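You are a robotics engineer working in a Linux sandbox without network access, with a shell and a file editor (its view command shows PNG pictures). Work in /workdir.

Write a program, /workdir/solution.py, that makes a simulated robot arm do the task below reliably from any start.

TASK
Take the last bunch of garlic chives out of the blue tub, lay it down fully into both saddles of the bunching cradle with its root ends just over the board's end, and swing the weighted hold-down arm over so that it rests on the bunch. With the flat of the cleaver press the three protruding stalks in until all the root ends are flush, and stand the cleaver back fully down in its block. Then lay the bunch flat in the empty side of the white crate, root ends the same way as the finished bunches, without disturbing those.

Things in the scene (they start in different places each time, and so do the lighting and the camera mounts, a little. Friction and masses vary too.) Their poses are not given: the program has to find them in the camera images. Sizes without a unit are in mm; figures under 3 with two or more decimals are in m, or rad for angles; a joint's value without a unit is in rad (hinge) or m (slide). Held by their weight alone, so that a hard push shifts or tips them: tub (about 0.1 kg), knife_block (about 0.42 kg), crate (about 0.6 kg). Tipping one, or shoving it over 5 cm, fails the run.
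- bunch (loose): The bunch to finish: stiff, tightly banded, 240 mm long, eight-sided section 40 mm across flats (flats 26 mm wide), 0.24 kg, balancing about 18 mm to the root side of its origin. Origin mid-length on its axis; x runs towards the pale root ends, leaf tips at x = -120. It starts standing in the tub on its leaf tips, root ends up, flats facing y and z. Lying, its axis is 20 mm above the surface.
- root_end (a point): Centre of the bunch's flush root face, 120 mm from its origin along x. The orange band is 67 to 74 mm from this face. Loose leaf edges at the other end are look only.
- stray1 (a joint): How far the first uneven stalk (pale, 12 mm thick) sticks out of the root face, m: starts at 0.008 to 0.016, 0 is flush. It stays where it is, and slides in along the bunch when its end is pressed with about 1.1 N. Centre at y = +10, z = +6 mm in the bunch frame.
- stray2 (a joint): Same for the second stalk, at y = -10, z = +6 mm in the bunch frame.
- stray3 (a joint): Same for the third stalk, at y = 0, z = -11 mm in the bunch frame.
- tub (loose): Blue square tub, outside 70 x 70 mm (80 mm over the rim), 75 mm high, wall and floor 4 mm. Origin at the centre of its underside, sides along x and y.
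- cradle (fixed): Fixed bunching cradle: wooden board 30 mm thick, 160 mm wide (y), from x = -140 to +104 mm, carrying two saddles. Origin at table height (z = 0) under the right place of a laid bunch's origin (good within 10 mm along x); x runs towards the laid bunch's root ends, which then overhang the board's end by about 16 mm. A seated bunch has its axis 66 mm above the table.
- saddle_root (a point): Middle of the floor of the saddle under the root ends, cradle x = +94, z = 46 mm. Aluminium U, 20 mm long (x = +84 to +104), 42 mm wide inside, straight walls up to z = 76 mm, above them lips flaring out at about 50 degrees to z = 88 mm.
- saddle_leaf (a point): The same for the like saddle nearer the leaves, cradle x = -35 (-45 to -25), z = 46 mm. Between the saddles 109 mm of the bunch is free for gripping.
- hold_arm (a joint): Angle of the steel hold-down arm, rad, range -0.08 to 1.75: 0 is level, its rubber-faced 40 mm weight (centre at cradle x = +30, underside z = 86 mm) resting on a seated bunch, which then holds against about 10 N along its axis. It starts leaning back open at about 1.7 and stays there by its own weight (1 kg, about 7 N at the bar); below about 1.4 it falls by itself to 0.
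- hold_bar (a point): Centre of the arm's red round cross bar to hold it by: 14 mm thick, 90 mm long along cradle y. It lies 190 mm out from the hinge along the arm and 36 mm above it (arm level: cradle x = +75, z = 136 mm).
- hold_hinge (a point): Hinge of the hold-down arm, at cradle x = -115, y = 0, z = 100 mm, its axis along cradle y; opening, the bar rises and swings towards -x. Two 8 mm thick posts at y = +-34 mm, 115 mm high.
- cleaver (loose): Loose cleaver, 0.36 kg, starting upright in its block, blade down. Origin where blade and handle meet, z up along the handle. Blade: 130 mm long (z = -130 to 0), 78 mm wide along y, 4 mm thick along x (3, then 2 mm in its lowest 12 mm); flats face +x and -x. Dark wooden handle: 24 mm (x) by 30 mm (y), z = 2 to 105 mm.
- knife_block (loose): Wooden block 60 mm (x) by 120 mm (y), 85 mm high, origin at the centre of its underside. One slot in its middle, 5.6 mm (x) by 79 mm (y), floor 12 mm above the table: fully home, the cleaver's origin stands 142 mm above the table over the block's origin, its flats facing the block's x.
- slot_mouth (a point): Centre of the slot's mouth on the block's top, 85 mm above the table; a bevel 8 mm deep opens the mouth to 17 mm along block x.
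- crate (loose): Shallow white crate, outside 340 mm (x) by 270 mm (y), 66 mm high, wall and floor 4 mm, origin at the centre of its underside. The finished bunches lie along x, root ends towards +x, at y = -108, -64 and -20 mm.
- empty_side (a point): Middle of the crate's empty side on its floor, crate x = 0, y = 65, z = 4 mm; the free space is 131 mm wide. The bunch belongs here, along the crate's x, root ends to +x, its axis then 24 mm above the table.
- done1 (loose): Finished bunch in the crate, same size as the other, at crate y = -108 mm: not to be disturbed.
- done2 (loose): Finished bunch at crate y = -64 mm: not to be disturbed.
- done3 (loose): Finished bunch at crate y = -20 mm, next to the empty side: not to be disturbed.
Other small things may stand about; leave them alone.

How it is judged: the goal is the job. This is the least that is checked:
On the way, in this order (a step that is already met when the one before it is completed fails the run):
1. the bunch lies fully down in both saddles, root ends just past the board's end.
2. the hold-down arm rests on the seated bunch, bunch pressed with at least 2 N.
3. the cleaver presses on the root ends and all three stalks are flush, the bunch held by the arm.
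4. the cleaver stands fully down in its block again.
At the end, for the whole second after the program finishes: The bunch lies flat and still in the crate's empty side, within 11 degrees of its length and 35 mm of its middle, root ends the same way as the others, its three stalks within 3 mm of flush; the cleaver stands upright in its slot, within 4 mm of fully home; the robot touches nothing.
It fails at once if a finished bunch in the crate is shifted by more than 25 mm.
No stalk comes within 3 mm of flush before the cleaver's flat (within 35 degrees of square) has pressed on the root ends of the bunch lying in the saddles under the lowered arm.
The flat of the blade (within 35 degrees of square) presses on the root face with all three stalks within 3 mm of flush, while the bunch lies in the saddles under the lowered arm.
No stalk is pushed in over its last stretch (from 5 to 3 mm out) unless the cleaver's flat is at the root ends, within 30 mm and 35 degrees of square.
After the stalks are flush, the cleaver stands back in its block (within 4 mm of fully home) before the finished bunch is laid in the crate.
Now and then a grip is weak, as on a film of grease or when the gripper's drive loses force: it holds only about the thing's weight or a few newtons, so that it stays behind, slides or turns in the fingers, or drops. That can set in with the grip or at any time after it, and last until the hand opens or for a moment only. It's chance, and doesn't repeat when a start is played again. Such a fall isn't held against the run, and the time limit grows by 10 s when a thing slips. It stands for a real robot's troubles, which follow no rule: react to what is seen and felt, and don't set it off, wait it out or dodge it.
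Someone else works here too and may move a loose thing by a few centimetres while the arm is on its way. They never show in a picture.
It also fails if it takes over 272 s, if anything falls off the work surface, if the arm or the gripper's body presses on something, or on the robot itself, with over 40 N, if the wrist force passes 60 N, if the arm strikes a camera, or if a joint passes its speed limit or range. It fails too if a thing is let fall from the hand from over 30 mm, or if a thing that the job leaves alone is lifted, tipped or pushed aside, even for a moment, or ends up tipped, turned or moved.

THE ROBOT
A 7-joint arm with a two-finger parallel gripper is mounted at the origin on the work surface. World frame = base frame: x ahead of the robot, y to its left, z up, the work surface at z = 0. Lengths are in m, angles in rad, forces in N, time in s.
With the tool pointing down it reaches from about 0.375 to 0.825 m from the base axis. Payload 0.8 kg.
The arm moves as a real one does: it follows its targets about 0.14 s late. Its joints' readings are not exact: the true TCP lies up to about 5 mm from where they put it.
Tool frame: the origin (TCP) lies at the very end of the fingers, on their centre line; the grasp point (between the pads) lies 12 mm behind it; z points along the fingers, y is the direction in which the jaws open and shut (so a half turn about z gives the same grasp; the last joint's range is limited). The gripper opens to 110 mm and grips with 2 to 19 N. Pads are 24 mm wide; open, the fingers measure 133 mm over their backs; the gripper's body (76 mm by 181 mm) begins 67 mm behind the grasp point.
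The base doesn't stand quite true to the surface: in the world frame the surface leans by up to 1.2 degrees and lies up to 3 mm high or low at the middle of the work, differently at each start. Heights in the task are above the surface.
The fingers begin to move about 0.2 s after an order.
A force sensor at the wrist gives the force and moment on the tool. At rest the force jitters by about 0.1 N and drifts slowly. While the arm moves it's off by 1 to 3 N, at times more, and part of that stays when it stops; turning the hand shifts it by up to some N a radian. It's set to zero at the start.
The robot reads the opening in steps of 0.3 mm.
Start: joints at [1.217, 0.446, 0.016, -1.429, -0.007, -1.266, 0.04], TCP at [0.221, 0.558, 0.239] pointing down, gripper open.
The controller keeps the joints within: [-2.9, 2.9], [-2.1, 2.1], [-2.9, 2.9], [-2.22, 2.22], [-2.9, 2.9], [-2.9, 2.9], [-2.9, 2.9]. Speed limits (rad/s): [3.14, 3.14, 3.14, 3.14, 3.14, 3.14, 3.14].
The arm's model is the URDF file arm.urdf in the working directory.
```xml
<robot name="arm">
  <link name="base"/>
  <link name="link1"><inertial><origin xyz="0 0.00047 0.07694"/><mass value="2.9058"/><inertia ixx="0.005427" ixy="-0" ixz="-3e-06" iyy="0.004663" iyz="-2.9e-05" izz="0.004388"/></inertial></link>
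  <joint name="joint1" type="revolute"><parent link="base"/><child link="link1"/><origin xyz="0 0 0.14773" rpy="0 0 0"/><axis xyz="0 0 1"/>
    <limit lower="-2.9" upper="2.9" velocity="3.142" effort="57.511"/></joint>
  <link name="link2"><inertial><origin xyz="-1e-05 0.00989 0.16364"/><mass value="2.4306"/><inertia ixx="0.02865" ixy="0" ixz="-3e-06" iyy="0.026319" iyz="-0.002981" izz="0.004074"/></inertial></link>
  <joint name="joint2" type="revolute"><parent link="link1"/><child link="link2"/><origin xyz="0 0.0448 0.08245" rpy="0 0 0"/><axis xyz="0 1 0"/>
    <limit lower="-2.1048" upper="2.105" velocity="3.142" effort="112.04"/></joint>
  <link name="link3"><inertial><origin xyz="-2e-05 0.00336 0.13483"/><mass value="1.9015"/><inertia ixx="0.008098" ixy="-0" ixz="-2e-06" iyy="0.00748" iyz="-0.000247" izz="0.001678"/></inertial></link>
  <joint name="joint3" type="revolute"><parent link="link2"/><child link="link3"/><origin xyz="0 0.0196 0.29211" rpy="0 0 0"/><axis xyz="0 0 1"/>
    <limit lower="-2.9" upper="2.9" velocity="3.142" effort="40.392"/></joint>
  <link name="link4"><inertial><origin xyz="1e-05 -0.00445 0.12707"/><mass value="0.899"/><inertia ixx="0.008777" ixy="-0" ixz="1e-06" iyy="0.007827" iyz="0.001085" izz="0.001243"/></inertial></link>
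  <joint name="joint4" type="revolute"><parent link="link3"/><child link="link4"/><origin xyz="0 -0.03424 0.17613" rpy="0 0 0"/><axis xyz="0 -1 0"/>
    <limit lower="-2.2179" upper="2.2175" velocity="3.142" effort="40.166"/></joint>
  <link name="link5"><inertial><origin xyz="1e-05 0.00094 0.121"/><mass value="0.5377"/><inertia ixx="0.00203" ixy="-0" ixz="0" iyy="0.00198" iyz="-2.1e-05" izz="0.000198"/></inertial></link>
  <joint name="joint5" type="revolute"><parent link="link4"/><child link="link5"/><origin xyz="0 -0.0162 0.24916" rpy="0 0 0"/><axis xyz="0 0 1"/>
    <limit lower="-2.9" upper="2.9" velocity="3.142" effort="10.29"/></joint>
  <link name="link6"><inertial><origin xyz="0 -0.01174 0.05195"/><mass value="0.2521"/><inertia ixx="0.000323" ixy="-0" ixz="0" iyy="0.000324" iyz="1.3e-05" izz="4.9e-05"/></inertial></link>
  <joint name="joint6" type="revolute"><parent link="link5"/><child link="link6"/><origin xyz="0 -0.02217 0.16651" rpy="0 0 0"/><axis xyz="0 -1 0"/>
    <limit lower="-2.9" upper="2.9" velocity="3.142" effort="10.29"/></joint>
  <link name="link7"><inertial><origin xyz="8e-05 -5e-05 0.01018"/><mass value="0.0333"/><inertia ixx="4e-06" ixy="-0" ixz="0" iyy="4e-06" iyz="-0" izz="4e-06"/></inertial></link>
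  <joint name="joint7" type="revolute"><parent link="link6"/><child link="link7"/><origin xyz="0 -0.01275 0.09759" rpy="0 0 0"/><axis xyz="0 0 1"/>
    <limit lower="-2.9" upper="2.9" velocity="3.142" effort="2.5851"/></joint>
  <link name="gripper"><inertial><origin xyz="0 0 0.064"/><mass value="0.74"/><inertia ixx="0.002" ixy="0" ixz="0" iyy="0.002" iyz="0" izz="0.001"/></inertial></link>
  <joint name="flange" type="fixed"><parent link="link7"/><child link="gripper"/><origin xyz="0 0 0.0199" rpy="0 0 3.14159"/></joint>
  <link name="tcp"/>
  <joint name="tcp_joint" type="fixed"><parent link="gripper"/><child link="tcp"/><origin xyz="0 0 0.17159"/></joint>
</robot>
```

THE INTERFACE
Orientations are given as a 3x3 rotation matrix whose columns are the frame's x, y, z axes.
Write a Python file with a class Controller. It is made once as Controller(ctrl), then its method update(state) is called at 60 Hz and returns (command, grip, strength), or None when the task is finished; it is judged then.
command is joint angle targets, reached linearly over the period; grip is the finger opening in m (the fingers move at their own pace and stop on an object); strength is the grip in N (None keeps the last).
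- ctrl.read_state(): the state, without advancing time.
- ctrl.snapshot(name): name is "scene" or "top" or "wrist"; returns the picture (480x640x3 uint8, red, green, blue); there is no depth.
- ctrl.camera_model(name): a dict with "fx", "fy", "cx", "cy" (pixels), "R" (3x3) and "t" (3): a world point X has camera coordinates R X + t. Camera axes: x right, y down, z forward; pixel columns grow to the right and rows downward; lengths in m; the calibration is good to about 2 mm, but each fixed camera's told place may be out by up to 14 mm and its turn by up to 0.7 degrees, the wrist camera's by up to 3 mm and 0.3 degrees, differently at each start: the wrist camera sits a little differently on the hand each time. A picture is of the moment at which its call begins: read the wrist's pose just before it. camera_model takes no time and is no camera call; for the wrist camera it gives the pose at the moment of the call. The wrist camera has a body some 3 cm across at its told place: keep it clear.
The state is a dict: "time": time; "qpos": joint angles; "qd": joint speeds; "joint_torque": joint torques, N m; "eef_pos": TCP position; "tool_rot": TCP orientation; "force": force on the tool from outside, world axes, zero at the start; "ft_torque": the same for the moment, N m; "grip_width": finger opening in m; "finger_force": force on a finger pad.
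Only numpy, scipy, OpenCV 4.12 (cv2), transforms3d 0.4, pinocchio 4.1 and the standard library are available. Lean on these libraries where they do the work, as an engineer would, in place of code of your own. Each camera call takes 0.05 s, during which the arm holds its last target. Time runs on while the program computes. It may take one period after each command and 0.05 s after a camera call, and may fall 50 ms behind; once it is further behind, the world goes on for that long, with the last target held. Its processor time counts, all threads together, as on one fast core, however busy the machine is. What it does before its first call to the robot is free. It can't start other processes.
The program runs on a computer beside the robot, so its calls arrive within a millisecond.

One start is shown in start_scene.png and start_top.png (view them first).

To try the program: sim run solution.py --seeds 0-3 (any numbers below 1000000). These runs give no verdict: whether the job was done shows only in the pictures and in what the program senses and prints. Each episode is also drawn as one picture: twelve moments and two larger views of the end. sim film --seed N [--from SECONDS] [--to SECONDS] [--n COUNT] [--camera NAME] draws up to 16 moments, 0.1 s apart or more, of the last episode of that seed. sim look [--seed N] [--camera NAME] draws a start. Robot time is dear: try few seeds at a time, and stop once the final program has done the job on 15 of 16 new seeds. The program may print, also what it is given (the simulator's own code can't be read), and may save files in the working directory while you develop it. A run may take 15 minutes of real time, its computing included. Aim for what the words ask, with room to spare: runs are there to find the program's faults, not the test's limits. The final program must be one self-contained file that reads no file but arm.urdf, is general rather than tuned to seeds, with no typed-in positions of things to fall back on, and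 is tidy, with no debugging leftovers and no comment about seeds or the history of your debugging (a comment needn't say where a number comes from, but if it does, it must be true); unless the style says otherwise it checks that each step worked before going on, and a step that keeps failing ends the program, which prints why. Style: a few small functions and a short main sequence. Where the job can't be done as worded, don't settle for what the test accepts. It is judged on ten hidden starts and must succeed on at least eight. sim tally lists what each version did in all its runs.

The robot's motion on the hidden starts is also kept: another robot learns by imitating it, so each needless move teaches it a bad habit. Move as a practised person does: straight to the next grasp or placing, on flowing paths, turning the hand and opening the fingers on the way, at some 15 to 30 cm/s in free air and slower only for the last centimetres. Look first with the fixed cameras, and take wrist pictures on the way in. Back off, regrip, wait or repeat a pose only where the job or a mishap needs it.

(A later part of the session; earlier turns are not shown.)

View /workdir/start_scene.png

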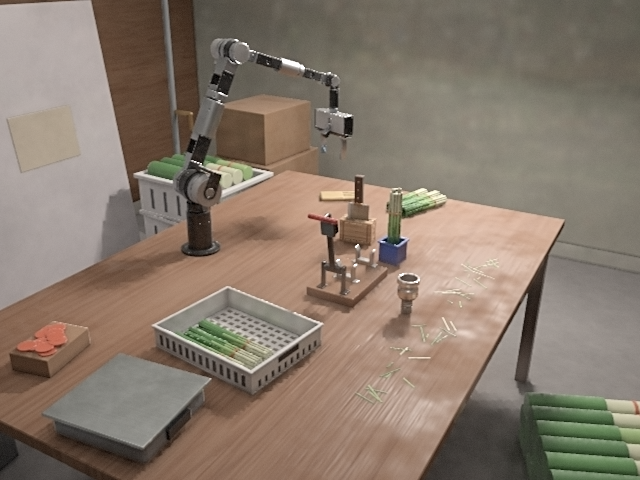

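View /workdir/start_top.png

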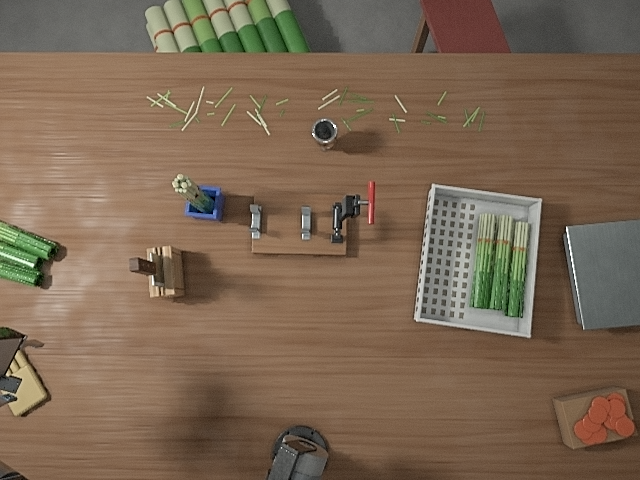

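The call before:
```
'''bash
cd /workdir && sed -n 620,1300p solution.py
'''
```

```text
    def follow(self, points, speed, until=lambda: False, soft=lambda: (), ease=None, linger=0, hard=26):
        """Run along the spline of points(), which may change on the way; True if stopped by until().

        The hand gives way to forces along the unit vectors soft(), slows to `ease` at both ends,
        stays `linger` seconds at the end, and takes a force over `hard` for a mishap.
        """
        s, moving = 0, norm((self.trail[-1] - self.trail[-3])[:3]) / (2 * DT)
        hard = max(hard, norm(self.state["force"]) + 6)
        while s < 1 or linger > 0:
            path, limit = spline(points()), speed
            if ease:
                gone, left = norm(path([0, 1])[:, :3] - self.target[:3], axis=1)
                limit = min(speed, max(ease, moving) + 3.5 * gone, ease + 3.5 * left)
            rate, linger = path(s, 1), linger - DT * (s == 1)
            s = min(1, s + self.pace * DT / max(norm(rate[:3]) / limit, norm(rate[3:]) / TURN, 0.1))
            self.target = path(s)
            for axis in soft():
                push = np.clip(self.pushed(axis), -12, 12)
                self.give = self.give + axis * (push - np.clip(push, -1.2, 1.2)) * 2 * MM * DT
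            yield from self.tick()
            if until():
                self.halt()
                return True
            if norm(np.mean(list(self.wrenches)[-2:], axis=0)[:3]) > hard:
                raise Mishap("the hand met something hard")
        return False

    def go(self, *goals, speed=NEAR, **options):
        """Move by way of some hand poses."""
        points = [self.target, *map(to_coords, goals)]
        return (yield from self.follow(lambda: points, speed, **options))

    def home_in(self, goal, speed, **options):
        """Move straight to goal(), which the pictures may still correct."""
        start = self.target
        yield from self.follow(lambda: [start, to_coords(goal())], speed, **options)

    def move(self, *offsets, **options):
        """Move by way of some offsets from the present target."""
        return (yield from self.go(*[pose(*d) @ from_coords(self.target) for d in offsets], **options))

    def fly(self, goal, leave, arrive, opening=None):
        """One flowing arc to goal(), setting off along `leave`, coming in from `arrive`, clear of things."""
        give, self.give = np.r_[self.give, 0, 0, 0], np.zeros(3)
        self.target, self.trail = self.target + give, deque([c + give for c in self.trail], len(SMOOTH))
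        start, backwards = self.target, -goal()[:3, 2]
        size = min(1, norm(goal()[:3, 3] - start[:3]) / 0.12)
        crowding = self.crowding(self.width if self.held else opening or self.opening)

        def points(up, inward, back):
            end = to_coords(goal())
            after, before = start + np.r_[size * leave, 0, 0, 0], end + np.r_[size * arrive + back * backwards, 0, 0, 0]
            middle = (after + before) / 2
            middle[:3] += np.r_[-inward * unit(middle[:2]), up] + back * backwards / 2
            return [start, after, middle, before, end]

        def cost(detour):
            path = spline(points(*detour))(np.linspace(0.08, 0.92, 14))
            poses, length = [from_coords(c) for c in path], norm(np.diff(path[:, :3], axis=0), axis=1).sum()
            cramped = sum(max(0, 0.5 - norm(apply(T, WRIST) - SHOULDER)) for T in poses)
            return crowding(poses) + 6 * length + 10 * cramped

        def set_fingers():
            if opening and (opening > self.opening or size < 1 or norm(self.pose[:3, 3] - start[:3]) > 0.07):
                self.opening = opening

        ups, detour = (0, 0.05, 0.11, 0.18), (0, 0, 0)
        if size == 1:
            _, inward, _ = min(product(ups, (0, 0.08, 0.16), (0,)), key=cost)
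            detour = min(product(ups, (inward,), (0, 0.04, 0.08)), key=cost)
        yield from self.follow(lambda: points(*detour), FAST, until=set_fingers, ease=0.06, hard=18)

    def close(self, thing, width):
        self.opening = 0
        yield from self.wait(1.5, lambda: self.state["finger_force"] > 0.9 * self.strength)
        self.width = self.state["grip_width"]
        if not width - 4 * MM < self.width < width + 9 * MM:
            thing.lost = True
            raise Mishap(f"the fingers closed to {self.width / MM:.0f} mm on the {thing.name}")
        self.held, self.taken_at = thing, self.pose

    def release(self, opening):
        self.held, self.taken_at, self.opening, self.strength = None, None, opening, STRONG
        yield from self.wait(1, lambda: self.state["grip_width"] > min(opening - MM, self.width + 4 * MM))

    def view(self):
        self.hand.pose, camera = self.pose, self.ctrl.camera_model("wrist")
        view = View(self.ctrl.snapshot("wrist"), camera, self.hand.pose @ self.mount @ inv(self.hand.pose))
        view.blockers = Shape().carrying(fingers(self.state["grip_width"]), self.hand.pose)
        return view

    def calibrate(self):
        """Find how the wrist camera sits from where it sees the open pads."""
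        pads, view = Thing("pads", PADS), self.view()
        pads.put(self.hand, EYE, play((4, 4, 4, 1e-4, 1e-4, 1e-4), (6, 5, 0, 0, 0, 0)))
        view.blockers = None
        pads.shift = search(view, pads, PADS, 2)[1]
        for _ in range(2):
            pads.shift = refine(view, pads, PADS, pads.shift)[1]
        self.mount = pads.local()

    def in_sight(self, thing):
        camera = self.ctrl.camera_model("wrist")
        q = apply(thing.pose, thing.shape.points[::5]) @ np.transpose(camera["R"]) + camera["t"]
        return (abs(q[:, :2]) < q[:, 2:] * (0.77, 0.55)).all(1).mean() > 0.35

    def fitting(self, things):
        view = self.view()
        hand = view.blockers
        for thing in things:
            yield from track(view, thing, self.things, hand)
            yield

    def watching(self, things):
        """The target is held during a picture, so it runs ahead just before and catches up just after."""
        yield from range(6)
        while things:
            due, self.hand.pose = self.state["time"] + 0.03, self.pose
            under_way = self.taken_at is None or norm((self.pose - self.taken_at)[:3, 3]) > 17 * MM
            sighted = [thing for thing in things if under_way and self.in_sight(thing)]
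            if sighted:
                due, self.ahead = due + (0.35 if all(thing.seen for thing in sighted) else 0.24), 2
                yield from range(3)
                self.ahead = 1
                yield from self.fitting(things)
            while self.state["time"] < due:
                yield

    def watch(self, *things):
        """Keep fitting these things to wrist pictures while moving."""
        for thing in things:
            thing.seen = False
        self.watcher = self.watching(things)

    def look(self, *things):
        """Fit these things to one picture now; True if the last of them was seen."""
        self.watch(*things)
        self.watch()
        for _ in self.fitting(things):
            yield from self.tick()
        return things[-1].seen


# ---------------------------------------------------------------- the job

LEAN = 0.16  # of the cleaver while its first corner enters the slot


def bunch_grasp(x, tilt=0.0, turn=0.0):
    """The hand in the bunch's frame: across it at x, leaning towards the root ends."""
    return pose(x, ry=tilt) @ pose(rx=np.pi, rz=turn) @ inv(PINCH)


def inward(T):
    """The y axis of T, or its opposite, whichever points towards the robot."""
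    return -T[:3, 1] * np.sign(T[:3, 1] @ T[:3, 3])


def level(T):
    """The place and heading of T, flat on its base."""
    return pose(*T[:2, 3], rz=np.arctan2(T[1, 0], T[0, 0]))


class Controller:
    def __init__(self, ctrl):
        self.things = [Thing("tub", TUB), Thing("cradle", CRADLE), Thing("knife block", BLOCK), Thing("crate", CRATE),
                       Thing("bunch", BUNCH), Thing("cleaver", CLEAVER), Thing("hold-down arm", HOLD_ARM)]
        self.tub, self.cradle, self.block, self.crate, self.bunch, self.cleaver, self.arm = self.things
        self.table = Frame()  # from where the top camera puts things to where the hand finds them
        self.retrying = False
        self.ctrl, self.robot, self.job = ctrl, Robot(ctrl, self.things), self.main()

    def update(self, state):
        self.robot.state = state
        return next(self.job, None)

    def main(self):
        try:
            self.find_things()
            yield from self.attempt(self.lay_in_cradle)
            yield from self.attempt(self.swing_arm, 0)
            yield from self.attempt(self.press_stalks)
            yield from self.attempt(self.stand_cleaver)
            yield from self.attempt(self.swing_arm, ARM_OPEN)
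            yield from self.attempt(self.lay_in_crate)
            print("Done.")
        except Mishap as why:
            print("Giving up:", why)

    def attempt(self, step, *arguments):
        """Do a step, putting things right and trying again after a mishap."""
        for failures in range(6):
            self.retrying = failures > 0
            try:
                if self.retrying:
                    yield from self.recover()
                return (yield from step(*arguments))
            except Mishap as why:
                last = f"{step.__name__}: {why}"
                print(last)
        raise Mishap(f"six tries failed, the last in {last}")

    def top_view(self):
        return View(self.ctrl.snapshot("top"), self.ctrl.camera_model("top"), inv(self.table.pose))

    def find_things(self):
        self.robot.calibrate()
        tub, self.surveyed, block, crate = survey(self.top_view())
        self.tub.put(Frame(), tub, LOOSE * (1, 1, 2, 1, 1, 1))
        self.cradle.put(Frame(), self.surveyed, LOOSE * (1, 1, 1.5, 1.5, 1.5, 0.3))
        self.block.put(self.table, block, LOOSE)
        self.crate.put(self.table, crate, CRATE_LOOSE)
        self.bunch.put(self.tub, IN_TUB, BUNCH_STANDING)
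        self.set_cleaver_home()
        self.set_arm(ARM_OPEN)

    def set_cleaver_home(self):
        self.cleaver.put(self.block, IN_BLOCK, SLOTTED, pose(z=50 * MM))

    def set_arm(self, angle):
        self.arm_angle = angle
        self.arm.put(self.cradle, HINGE @ pose(ry=-angle), HINGED, HINGE @ pose(rx=np.pi / 2))

    def hand_for(self, base, local):
        """The hand pose that brings the held thing to `local` on the base."""
        return base.pose @ local @ inv(self.robot.held.local())

    def held_in(self, base):
        """The pose of the held thing on a base."""
        return inv(base.pose) @ self.robot.pose @ self.robot.held.local()

    def take(self, thing, grasp, width, leave, arrive):
        """Fly to a grasp (a hand pose in the thing's frame) while watching the thing, and close on it."""
        r = self.robot
        watched = [t for t in (thing.base, thing) if isinstance(t, Thing)]
        r.watch(*watched)
        if thing.base is self.table:  # it fell, and may lie among other things
            yield from r.fly(lambda: pose(z=0.07) @ thing.pose @ grasp, leave, arrive, width + 0.022)
            yield from r.home_in(lambda: thing.pose @ grasp, 0.04, hard=12)
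        else:
            yield from r.fly(lambda: thing.pose @ grasp, leave, arrive, width + 0.05)
        aimed, seen, r.opening = thing.pose, any(t.seen for t in watched), 0
        thing.lost = not ((yield from r.look(*watched)) or seen)  # the fingers are slow enough for a last look
        if thing.lost or norm((thing.pose - aimed)[:3, 3]) > 9 * MM:
            raise Mishap(f"the {thing.name} is not where it was")
        r.tare()
        yield from r.close(thing, width)
        self.holder = thing.base, thing.local(), thing.play, thing.plane
        if thing is self.bunch:
            thing.put(r.hand, inv(grasp), BUNCH_HELD, inv(grasp) @ pose(*(grasp @ PINCH)[:3, 3], rx=np.pi / 2))
        else:
            thing.put(r.hand, inv(grasp), HELD, PINCH @ pose(rx=np.pi / 2))
        r.watch(thing)

    # -- the bunch

    def take_from_tub(self):
        """Grasp the standing bunch from the side, so that the hand is nearly upright once it lies."""
        r, bunch = self.robot, self.bunch
        crowding = r.crowding(0.09)

        def cost(option):
            T = bunch.pose @ pose(rx=option[0]) @ bunch_grasp(18 * MM, option[1])
            there = self.cradle.pose @ pose(0.024, 0, 0.1) @ bunch_grasp(18 * MM, option[1])
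            return (crowding([pose(*0.06 * UP - 0.04 * T[:3, 2]) @ T, T, there]) + 3 * r.strain(T)
                    + norm((to_coords(T) - to_coords(there))[3:]))

        roll, tilt = min(product(np.arange(4) * np.pi / 2, (0.48, 0.35)), key=cost)
        bunch.model, grasp = bunch.model @ pose(rx=roll), bunch_grasp(18 * MM, tilt)
        yield from self.take(bunch, grasp, 40 * MM, 0.03 * UP, 0.05 * UP - 0.07 * (bunch.pose @ grasp)[:3, 2])
        if self.cradle.play is not FIXED and norm(self.tub.shift[:2]) < 35 * MM:  # a first guess at the camera's error
            self.table.pose, self.cradle.shift[:3] = pose(*self.tub.shift[:3]), self.tub.shift[:3]
        yield from r.move(0.06 * UP, speed=0.15)

    def take_lying_bunch(self):
        r, bunch = self.robot, self.bunch
        crowding = r.crowding(0.07)

        def cost(option):
            T = bunch.pose @ bunch_grasp(option[0], 0, option[1])
            return crowding([T]) + 3 * r.strain(T) + abs(option[0] - 18 * MM) * 30 + option[1] / 2.5

        x, turn = min(product((18 * MM, 0, 38 * MM), (0, np.pi)), key=cost)
        grasp = bunch_grasp(x, 0, turn)
        yield from self.take(bunch, grasp, 40 * MM, 0.05 * UP + 0.06 * self.cradle.pose[:3, 0], 0.12 * UP)

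    def take_bunch(self):
        """Have the bunch in hand, clear of whatever held it, and square enough in the fingers to be laid."""
        r, bunch, (x, y, z) = self.robot, self.bunch, self.cradle.pose[:3, :3].T
        if r.held is bunch:
            yield from self.set_bunch_aside()
        base, out = bunch.base, max(0, 23 * MM - bunch.local()[0, 3]) * x
        if base is self.tub:
            yield from self.take_from_tub()
        else:
            yield from self.take_lying_bunch()
            if base is self.cradle:  # its leaf tips lie under the hinge
                yield from r.move(out + MM * z, out + 3 * MM * z, out + 0.04 * z, soft=lambda: [y])
            else:
                yield from r.move(0.04 * UP)
        if r.width > 42 * MM:
            raise Mishap("the bunch is held by its corners")

    def bring_bunch(self, base, place, height, leave, arrive, tilts=(-0.35, 0.1)):
        """Carry the bunch to `height` over a place, looking at both on the way.

        If it has turned in the fingers, the hand tilts to make up for part; the rest turns back on touching down.
        """
        r, bunch = self.robot, self.bunch
        made_up = lambda: np.r_[bunch.shift[:5], np.clip(bunch.shift[5], *tilts)]
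        at = lambda z: base.pose @ pose(z=z) @ place @ inv(bunch.local(made_up()))
        droop = lambda: 0.13 * abs(np.sin(bunch.shift[5] - made_up()[5]))
< truncated lines 313-337 >
...ying @ pose(z=floor + 20 * MM), BUNCH_LYING, lying)
        yield from self.robot.move(0.1 * UP, speed=0.2)

    def set_bunch_aside(self):
        """Lay the held bunch on the table between the cradle and the robot, to take it afresh."""
        r, cradle = self.robot, self.cradle
        side, crowding = inward(cradle.pose) @ cradle.pose[:3, 1], r.crowding(r.width)
        roll = 0.35 if r.width > 44 * MM else 0  # off its corners, onto a flat
        place = min((pose(x, side * 0.14, 20 * MM, rx=roll) for x in (0, -0.05, 0.05)),
                    key=lambda place: crowding([self.hand_for(cradle, place)]))
        yield from self.bring_bunch(cradle, place, 0.02, 0.03 * UP, 0.08 * UP, tilts=(-1.1, 0.3))
        yield from self.touch_down(cradle, place)
        yield from self.let_lie(self.table, self.held_in(self.table)[2, 3] - 20 * MM)

    def lower_into_saddles(self):
        """Come in from the robot's side, where the bunch does not hide the saddles, and lower it clear of the hinge."""
        cradle, place = self.cradle, pose(24 * MM) @ IN_CRADLE
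        yield from self.bring_bunch(cradle, place, 0.04, 0.06 * UP, 0.08 * UP + 0.14 * inward(cradle.pose))
        cradle.play, self.table.pose = FIXED, cradle.pose @ inv(self.surveyed)
        if not -12 * MM < apply(inv(self.bunch.local()), PINCH[:3, 3])[0] < 36 * MM:
            raise Mishap("the bunch slid too far in the fingers")
        yield from self.touch_down(cradle, place)

    def lay_in_cradle(self):
        r, bunch, cradle = self.robot, self.bunch, self.cradle
        if bunch.base is cradle:
            yield from self.take_lying_bunch()
        else:
            yield from self.take_bunch()
            yield from self.lower_into_saddles()
        x, y, z = cradle.pose[:3, :3].T
        r.taken_at = None
        yield from r.move((2 * MM - self.held_in(cradle)[0, 3]) * x, speed=0.05, soft=lambda: [y, z], linger=0.15)
        yield from r.release(OPEN)
        bunch.put(cradle, IN_CRADLE, BUNCH_SEATED)
        bunch.lost = not (yield from r.look(bunch)) or bunch.quality < 0.72
        if bunch.lost or abs(bunch.local()[0, 3]) > 7 * MM:
            raise Mishap("the bunch does not lie in its place")

    def lies_in_crate(self):
        T = inv(self.crate.pose @ IN_CRATE) @ self.bunch.pose
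        return norm(T[:2, 3]) < 24 * MM and abs(T[2, 3]) < 12 * MM and T[0, 0] > np.cos(0.13)

    def lay_in_crate(self):
        r, bunch, crate, cradle = self.robot, self.bunch, self.crate, self.cradle
        if not r.held and self.lies_in_crate():
            return
        yield from self.take_bunch()
        leave = 0.06 * UP + 0.015 * cradle.pose[:3, 0] + 0.05 * inward(cradle.pose)
        yield from self.bring_bunch(crate, IN_CRATE, 0.012, leave, 0.14 * UP)
        yield from self.touch_down(crate, IN_CRATE)
        yield from self.let_lie(crate, 4 * MM)
        yield from r.wait(0.3)
        bunch.lost = not (yield from r.look(crate, bunch))
        if bunch.lost or not self.lies_in_crate():
            raise Mishap("the bunch does not lie right in the crate")

    # -- the hold-down arm

    def lead_arm(self, goal):
        """Pinch the cross bar by its ends, so that it can turn between the pads, and lead it round the hinge."""
        r, arm, cradle = self.robot, self.arm, self.cradle
        at = lambda local: cradle.pose @ pose(*apply(local, BAR), rx=np.pi) @ inv(PINCH)
        r.watch(cradle, arm)
        yield from r.fly(lambda: at(arm.local()), 0.07 * UP, 0.08 * UP, OPEN)
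        r.watch()
        yield from r.wait(0.1)
        r.tare()
        yield from r.close(arm, 90 * MM)
        hinge, end = cradle.pose @ HINGE, np.clip(goal, -0.005, ARM_OPEN - 0.015)
        arc = [at(HINGE @ pose(ry=-a)) for a in np.linspace(self.arm_angle, end, 14)[1:]]
        yield from r.go(*arc, speed=0.2, ease=0.03, linger=0.2,
                        soft=lambda: [hinge[:3, 1], unit((r.pose @ PINCH - hinge)[:3, 3])])
        yield from r.release(OPEN)
        self.set_arm(goal)

    def swing_arm(self, goal):
        arm = self.arm
        if self.arm_angle != goal:
            yield from self.lead_arm(goal)
            yield from self.robot.look(self.cradle, arm)
        arm.lost = not arm.seen or abs(arm.shift[5]) > 0.04
        if arm.lost:
            raise Mishap("the hold-down arm did not come to rest where it should")

    # -- the cleaver

    def take_from_block(self):
        """Grasp the handle low by its flat sides, where it resists the pressing best, and draw the blade out."""
        r, cleaver = self.robot, self.cleaver
        grasp = max((pose(z=46 * MM, rx=np.pi, rz=a) @ inv(PINCH) for a in (-np.pi / 2, np.pi / 2)),
                    key=lambda g: (cleaver.pose @ g)[:2, 0] @ cleaver.pose[:2, 3])
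        yield from self.take(cleaver, grasp, 24 * MM, 0.07 * UP, 0.13 * UP)
        x, y, z = self.block.pose[:3, :3].T
        yield from r.move(0.075 * z, speed=0.13, soft=lambda: [x, y])

    def take_fallen_cleaver(self):
        """Pinch the handle lightly and raise it over the blade's edge, so that the cleaver swings upright."""
        r, cleaver = self.robot, self.cleaver
        lean = np.arctan2(cleaver.pose[2, 0], cleaver.pose[2, 2])
        crowding = r.crowding(0.052)
        at = lambda z, turn, lean: pose(z=z, ry=lean) @ pose(z=3 * MM, rx=np.pi, rz=turn) @ inv(PINCH)

        def cost(option):
            T = cleaver.pose @ at(*option, lean)
            return crowding([T]) + 3 * r.strain(T) + 10 * option[0]

        z, turn = min(product((0.05, 0.07, 0.09), (0, np.pi)), key=cost)
        grasp = at(z, turn, lean)
        r.strength = 7
        yield from self.take(cleaver, grasp, 30 * MM, 0.03 * UP, 0.1 * UP)
        r.watch()
        r.taken_at, edge = None, r.pose @ cleaver.local() @ pose(z=-130 * MM)
        handle = [(edge @ pose(ry=a) @ pose(z=0.13 + z))[:3, 3] for a in np.linspace(0, lean, 7)]
        yield from r.move(*[p - handle[0] for p in handle[1:]], speed=0.12, linger=0.3)
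        r.strength = STRONG
        cleaver.put(r.hand, inv(at(z, turn, 0)), HELD * (3, 1, 1, 2, 2, 2), PINCH @ pose(rx=np.pi / 2))
        yield from r.move(0.04 * UP, linger=0.3)
        yield from r.look(cleaver)

    def press_stalks(self):
        r, cleaver, cradle = self.robot, self.cleaver, self.cradle
        if cleaver.base is not self.block:
            yield from self.stand_cleaver()
        yield from self.take_from_block()
        root = self.bunch.local()[0, 3] + 122 * MM  # where the blade's middle is when its flat is on the root face
        at = lambda gap: self.hand_for(cradle, pose(root + gap * MM, 0, 142 * MM))
        r.watch(cleaver, cradle)
        yield from r.fly(lambda: at(26), 0.04 * UP, 0.12 * UP)
        yield from r.home_in(lambda: at(20), TOUCH)
        if r.grip_is_poor():
            raise Mishap("the grip on the cleaver is too poor to press with")
        r.watch()
        r.tare()
        x, y, _ = cradle.pose[:3, :3].T
        lever = r.pose[2, 3] - self.bunch.pose[2, 3] + SENSOR  # the moment shows the push more cleanly than the force
        firm = yield from r.go(at(-9), speed=0.016, until=lambda: -r.wrench[3:] @ y / lever > 5.2, linger=0.4)
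        short = self.held_in(cradle)[0, 3] - root
        flush = firm and short < 6 * MM  # the three stalks together resist only 3.3 N
        yield from r.move(0.012 * x, speed=0.06, linger=0 if flush else 0.4)
        if firm:
            self.bunch.shift[0] += short
        if not flush:
            raise Mishap("the blade did not come up against the root face")

    def slot_poses(self):
        """Two functions: the hand pose that puts the blade's far corner at y along the slot and height z (mm),
        at some lean; and where that corner is now."""
        r, block = self.robot, self.block
        side = np.sign(block.pose[:3, 1] @ block.pose[:3, 3])

        def effort(flip):
            T = self.hand_for(block, flip @ IN_BLOCK)
            return norm(to_coords(T)[3:] - r.target[3:]) + 9 * r.strain(T)

        from_corner = pose(0, -side * 39 * MM, 130 * MM) @ min((EYE, pose(rz=np.pi)), key=effort)
        return (lambda y, z, lean=0: self.hand_for(block, pose(0, side * y * MM, z * MM, -side * lean) @ from_corner),
                lambda: (self.held_in(block) @ inv(from_corner))[1:3, 3] * (side, 1) / MM)

    def enter_slot(self, at, corner, plumb):
        """The slot is only 1 mm wider than the blade: put one corner in, feel for the slot's end, then right it.

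        A blade that hangs plumb is first set down across the slot's near end, to be rocked over that.
        """
        r, (x, y, z) = self.robot, self.block.pose[:3, :3].T
        blocked = lambda: r.pushed(z) > 4.5
        at_end = lambda: abs(r.wrench[3:] @ x) > 0.3 + 0.2 * plumb or blocked()
        r.tare()
        if plumb and (yield from r.go(at(26, 72), speed=0.015, until=lambda: r.pushed(z) > 3, linger=0.3)):
            self.block.shift[2] += (corner()[1] - 85) * MM
        if (yield from r.go(at(31, 78.5, LEAN), speed=0.04, until=lambda: blocked() and not plumb, soft=lambda: [x])):
            raise Mishap("the blade's corner missed the slot")
        felt = yield from r.go(at(48, 78.5, LEAN), speed=0.02, until=at_end, linger=0.2)
        end = corner()[0] + 1.5 if felt else 42
        upright = at(end, 78, LEAN / 2), at(end + 0.5, 76), at(end + 0.5, 66)
        if not ((yield from r.go(*upright, speed=0.06, until=blocked, soft=lambda: [x]))
                or (yield from r.go(at(end, 20), until=blocked, soft=lambda: [x, y]))):
            yield from r.go(at(end, 0), speed=TOUCH, until=blocked, soft=lambda: [x, y], linger=0.4)
        if (self.held_in(self.block) - IN_BLOCK)[2, 3] > 7 * MM:
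            raise Mishap("the blade does not go down into the slot")

    def stand_cleaver(self):
        r, cleaver, block = self.robot, self.cleaver, self.block
        if cleaver.base is block:
            return
        if r.held is not cleaver:
            yield from self.take_fallen_cleaver()
        plumb = self.retrying or r.grip_is_poor()  # a weak grip cannot hold the cleaver at a lean
        (at, corner), (y, lean) = self.slot_poses(), (26, 0) if plumb else (31, LEAN)
        r.watch(cleaver, block)
        yield from r.fly(lambda: at(y, 108, lean), 0.12 * UP, 0.04 * UP)
        yield from r.home_in(lambda: at(y, 94, lean), 0.05)
        r.watch()
        if not block.seen:
            raise Mishap("the knife block was not seen")
        yield from self.enter_slot(at, corner, plumb)
        yield from r.release(OPEN)
        self.set_cleaver_home()
        cleaver.lost = not (yield from r.look(block, cleaver))
        if cleaver.lost:
            raise Mishap("the cleaver does not stand in its block")
        yield from r.move(0.04 * UP, speed=0.2)

    # -- mishaps

    def recover(self):
        """Put back what is barely taken, back off with what is still held, and look for what is lost."""
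        r = self.robot
        r.halt()
        r.watch()
        thing, taken_at, r.taken_at = r.held, r.taken_at, None
        if norm(r.wrench[:3]) > 12:
            yield from r.move(0.01 * unit(r.wrench[:3]), linger=0.2)
        if thing and (taken_at is not None or thing is self.arm):
            if taken_at is not None:
                back = (taken_at - r.pose)[:3, 3] * (1 if thing is self.arm else UP)
                yield from r.move(back, until=lambda: r.pushed(UP) > 8, linger=0.2)
            yield from r.release(min(OPEN, r.width + 0.03))
            if thing is not self.arm:
                thing.put(*self.holder)
            thing.lost = not (yield from r.look(thing))
        elif thing:
            yield from r.move(0.08 * UP)
        else:
            yield from r.release(max(r.opening, 0.08, min(OPEN, r.width + 0.04)))
        for thing in self.things:
            if thing.lost:
                yield from self.find_again(thing)
                thing.lost = False

    def at_home(self, thing):
        """Look for a lost thing in its usual places, and leave it in the likeliest."""
        r = self.robot
        homes = {self.arm: [partial(self.set_arm, angle) for angle in (0, ARM_OPEN)],
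                 self.cleaver: [self.set_cleaver_home],
                 self.bunch: [partial(thing.put, self.tub, IN_TUB, BUNCH_STANDING),
                              partial(thing.put, self.cradle, IN_CRADLE, BUNCH_SEATED)]}[thing]
        yield from r.wait(0.4)
        yield from r.look(self.tub, self.block, self.crate)
        view = r.view()
        hand = view.blockers

        def quality(home):
            home()
            list(track(view, thing, self.things, hand))
            return thing.quality

        return quality(max(homes, key=quality)) > (0.72 if thing is self.bunch else 0.32)

    def find_again(self, thing):
        """Find a lost thing in a usual place; failing that, rise and look down for it."""
        r = self.robot
        if (yield from self.at_home(thing)):
            return
        over = r.target * (1, 1, 0, 0, 0, 1) + (0, 0, 0.36, 0, 0, 0.7 * (r.target[2] > 0.35))
        if thing is self.arm:
            over = to_coords(self.cradle.pose @ pose(-0.09, 0, 0.36, rx=np.pi))
        over[:2] = unit(over[:2]) * np.clip(norm(over[:2]), 0.48, 0.66)
        yield from r.fly(lambda: from_coords(over), 0.08 * UP - 0.04 * r.pose[:3, 2], 0 * UP, OPEN)
        if (yield from self.at_home(thing)):
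            return
        if thing is self.arm or not (self.lies_about(thing, r.view(), 3) or self.lies_about(thing, self.top_view(), 1)):
            raise Mishap(f"the {thing.name} is nowhere to be seen")

    def lies_about(self, thing, view, scale):
        """Look for the fallen bunch or cleaver in one picture, leaving out the finished bunches."""
        if thing is self.bunch:
            spots, good, loose = blobs(view, view.colour_maps()[GREEN] - 0.7, 0.04), 0.7, BUNCH_LYING
            attitudes = [pose(0.035, 0, 0.02)]
        else:
            spots, good, loose = blade_spots(view, scale), 0.52, FALLEN
            attitudes = [pose(z=0.002 + 0.065 * np.sin(a), ry=np.pi / 2 - a) @ pose(z=0.065) for a in (0.07, 0.3, 0.6)]
        planes = planes_at([apply(inv(self.table.pose), p) for p in spots[:4]], 2 * np.pi, np.pi / 6)
        for quality, local in find(view, thing, self.table, planes, attitudes, loose, scale):
            in_crate = inv(self.crate.local()) @ local
            if quality > good and (abs(in_crate[:3, 3] - (0, -0.064, 0.02)) > (0.1, 0.066, 0.025)).any():
                axis = local[:3, 0 if thing is self.bunch else 2]
                plane = pose(*local[:2, 3], 0.02, rz=np.arctan2(axis[1], axis[0]))
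                if thing is self.bunch:
                    thing.put(self.table, plane, loose, plane)
                    thing.shift[2:5] = local[2, 3] - 0.02, 0, -np.arcsin(axis[2])
                else:
                    thing.put(self.table, local, loose, plane)
                return True
        return False
```

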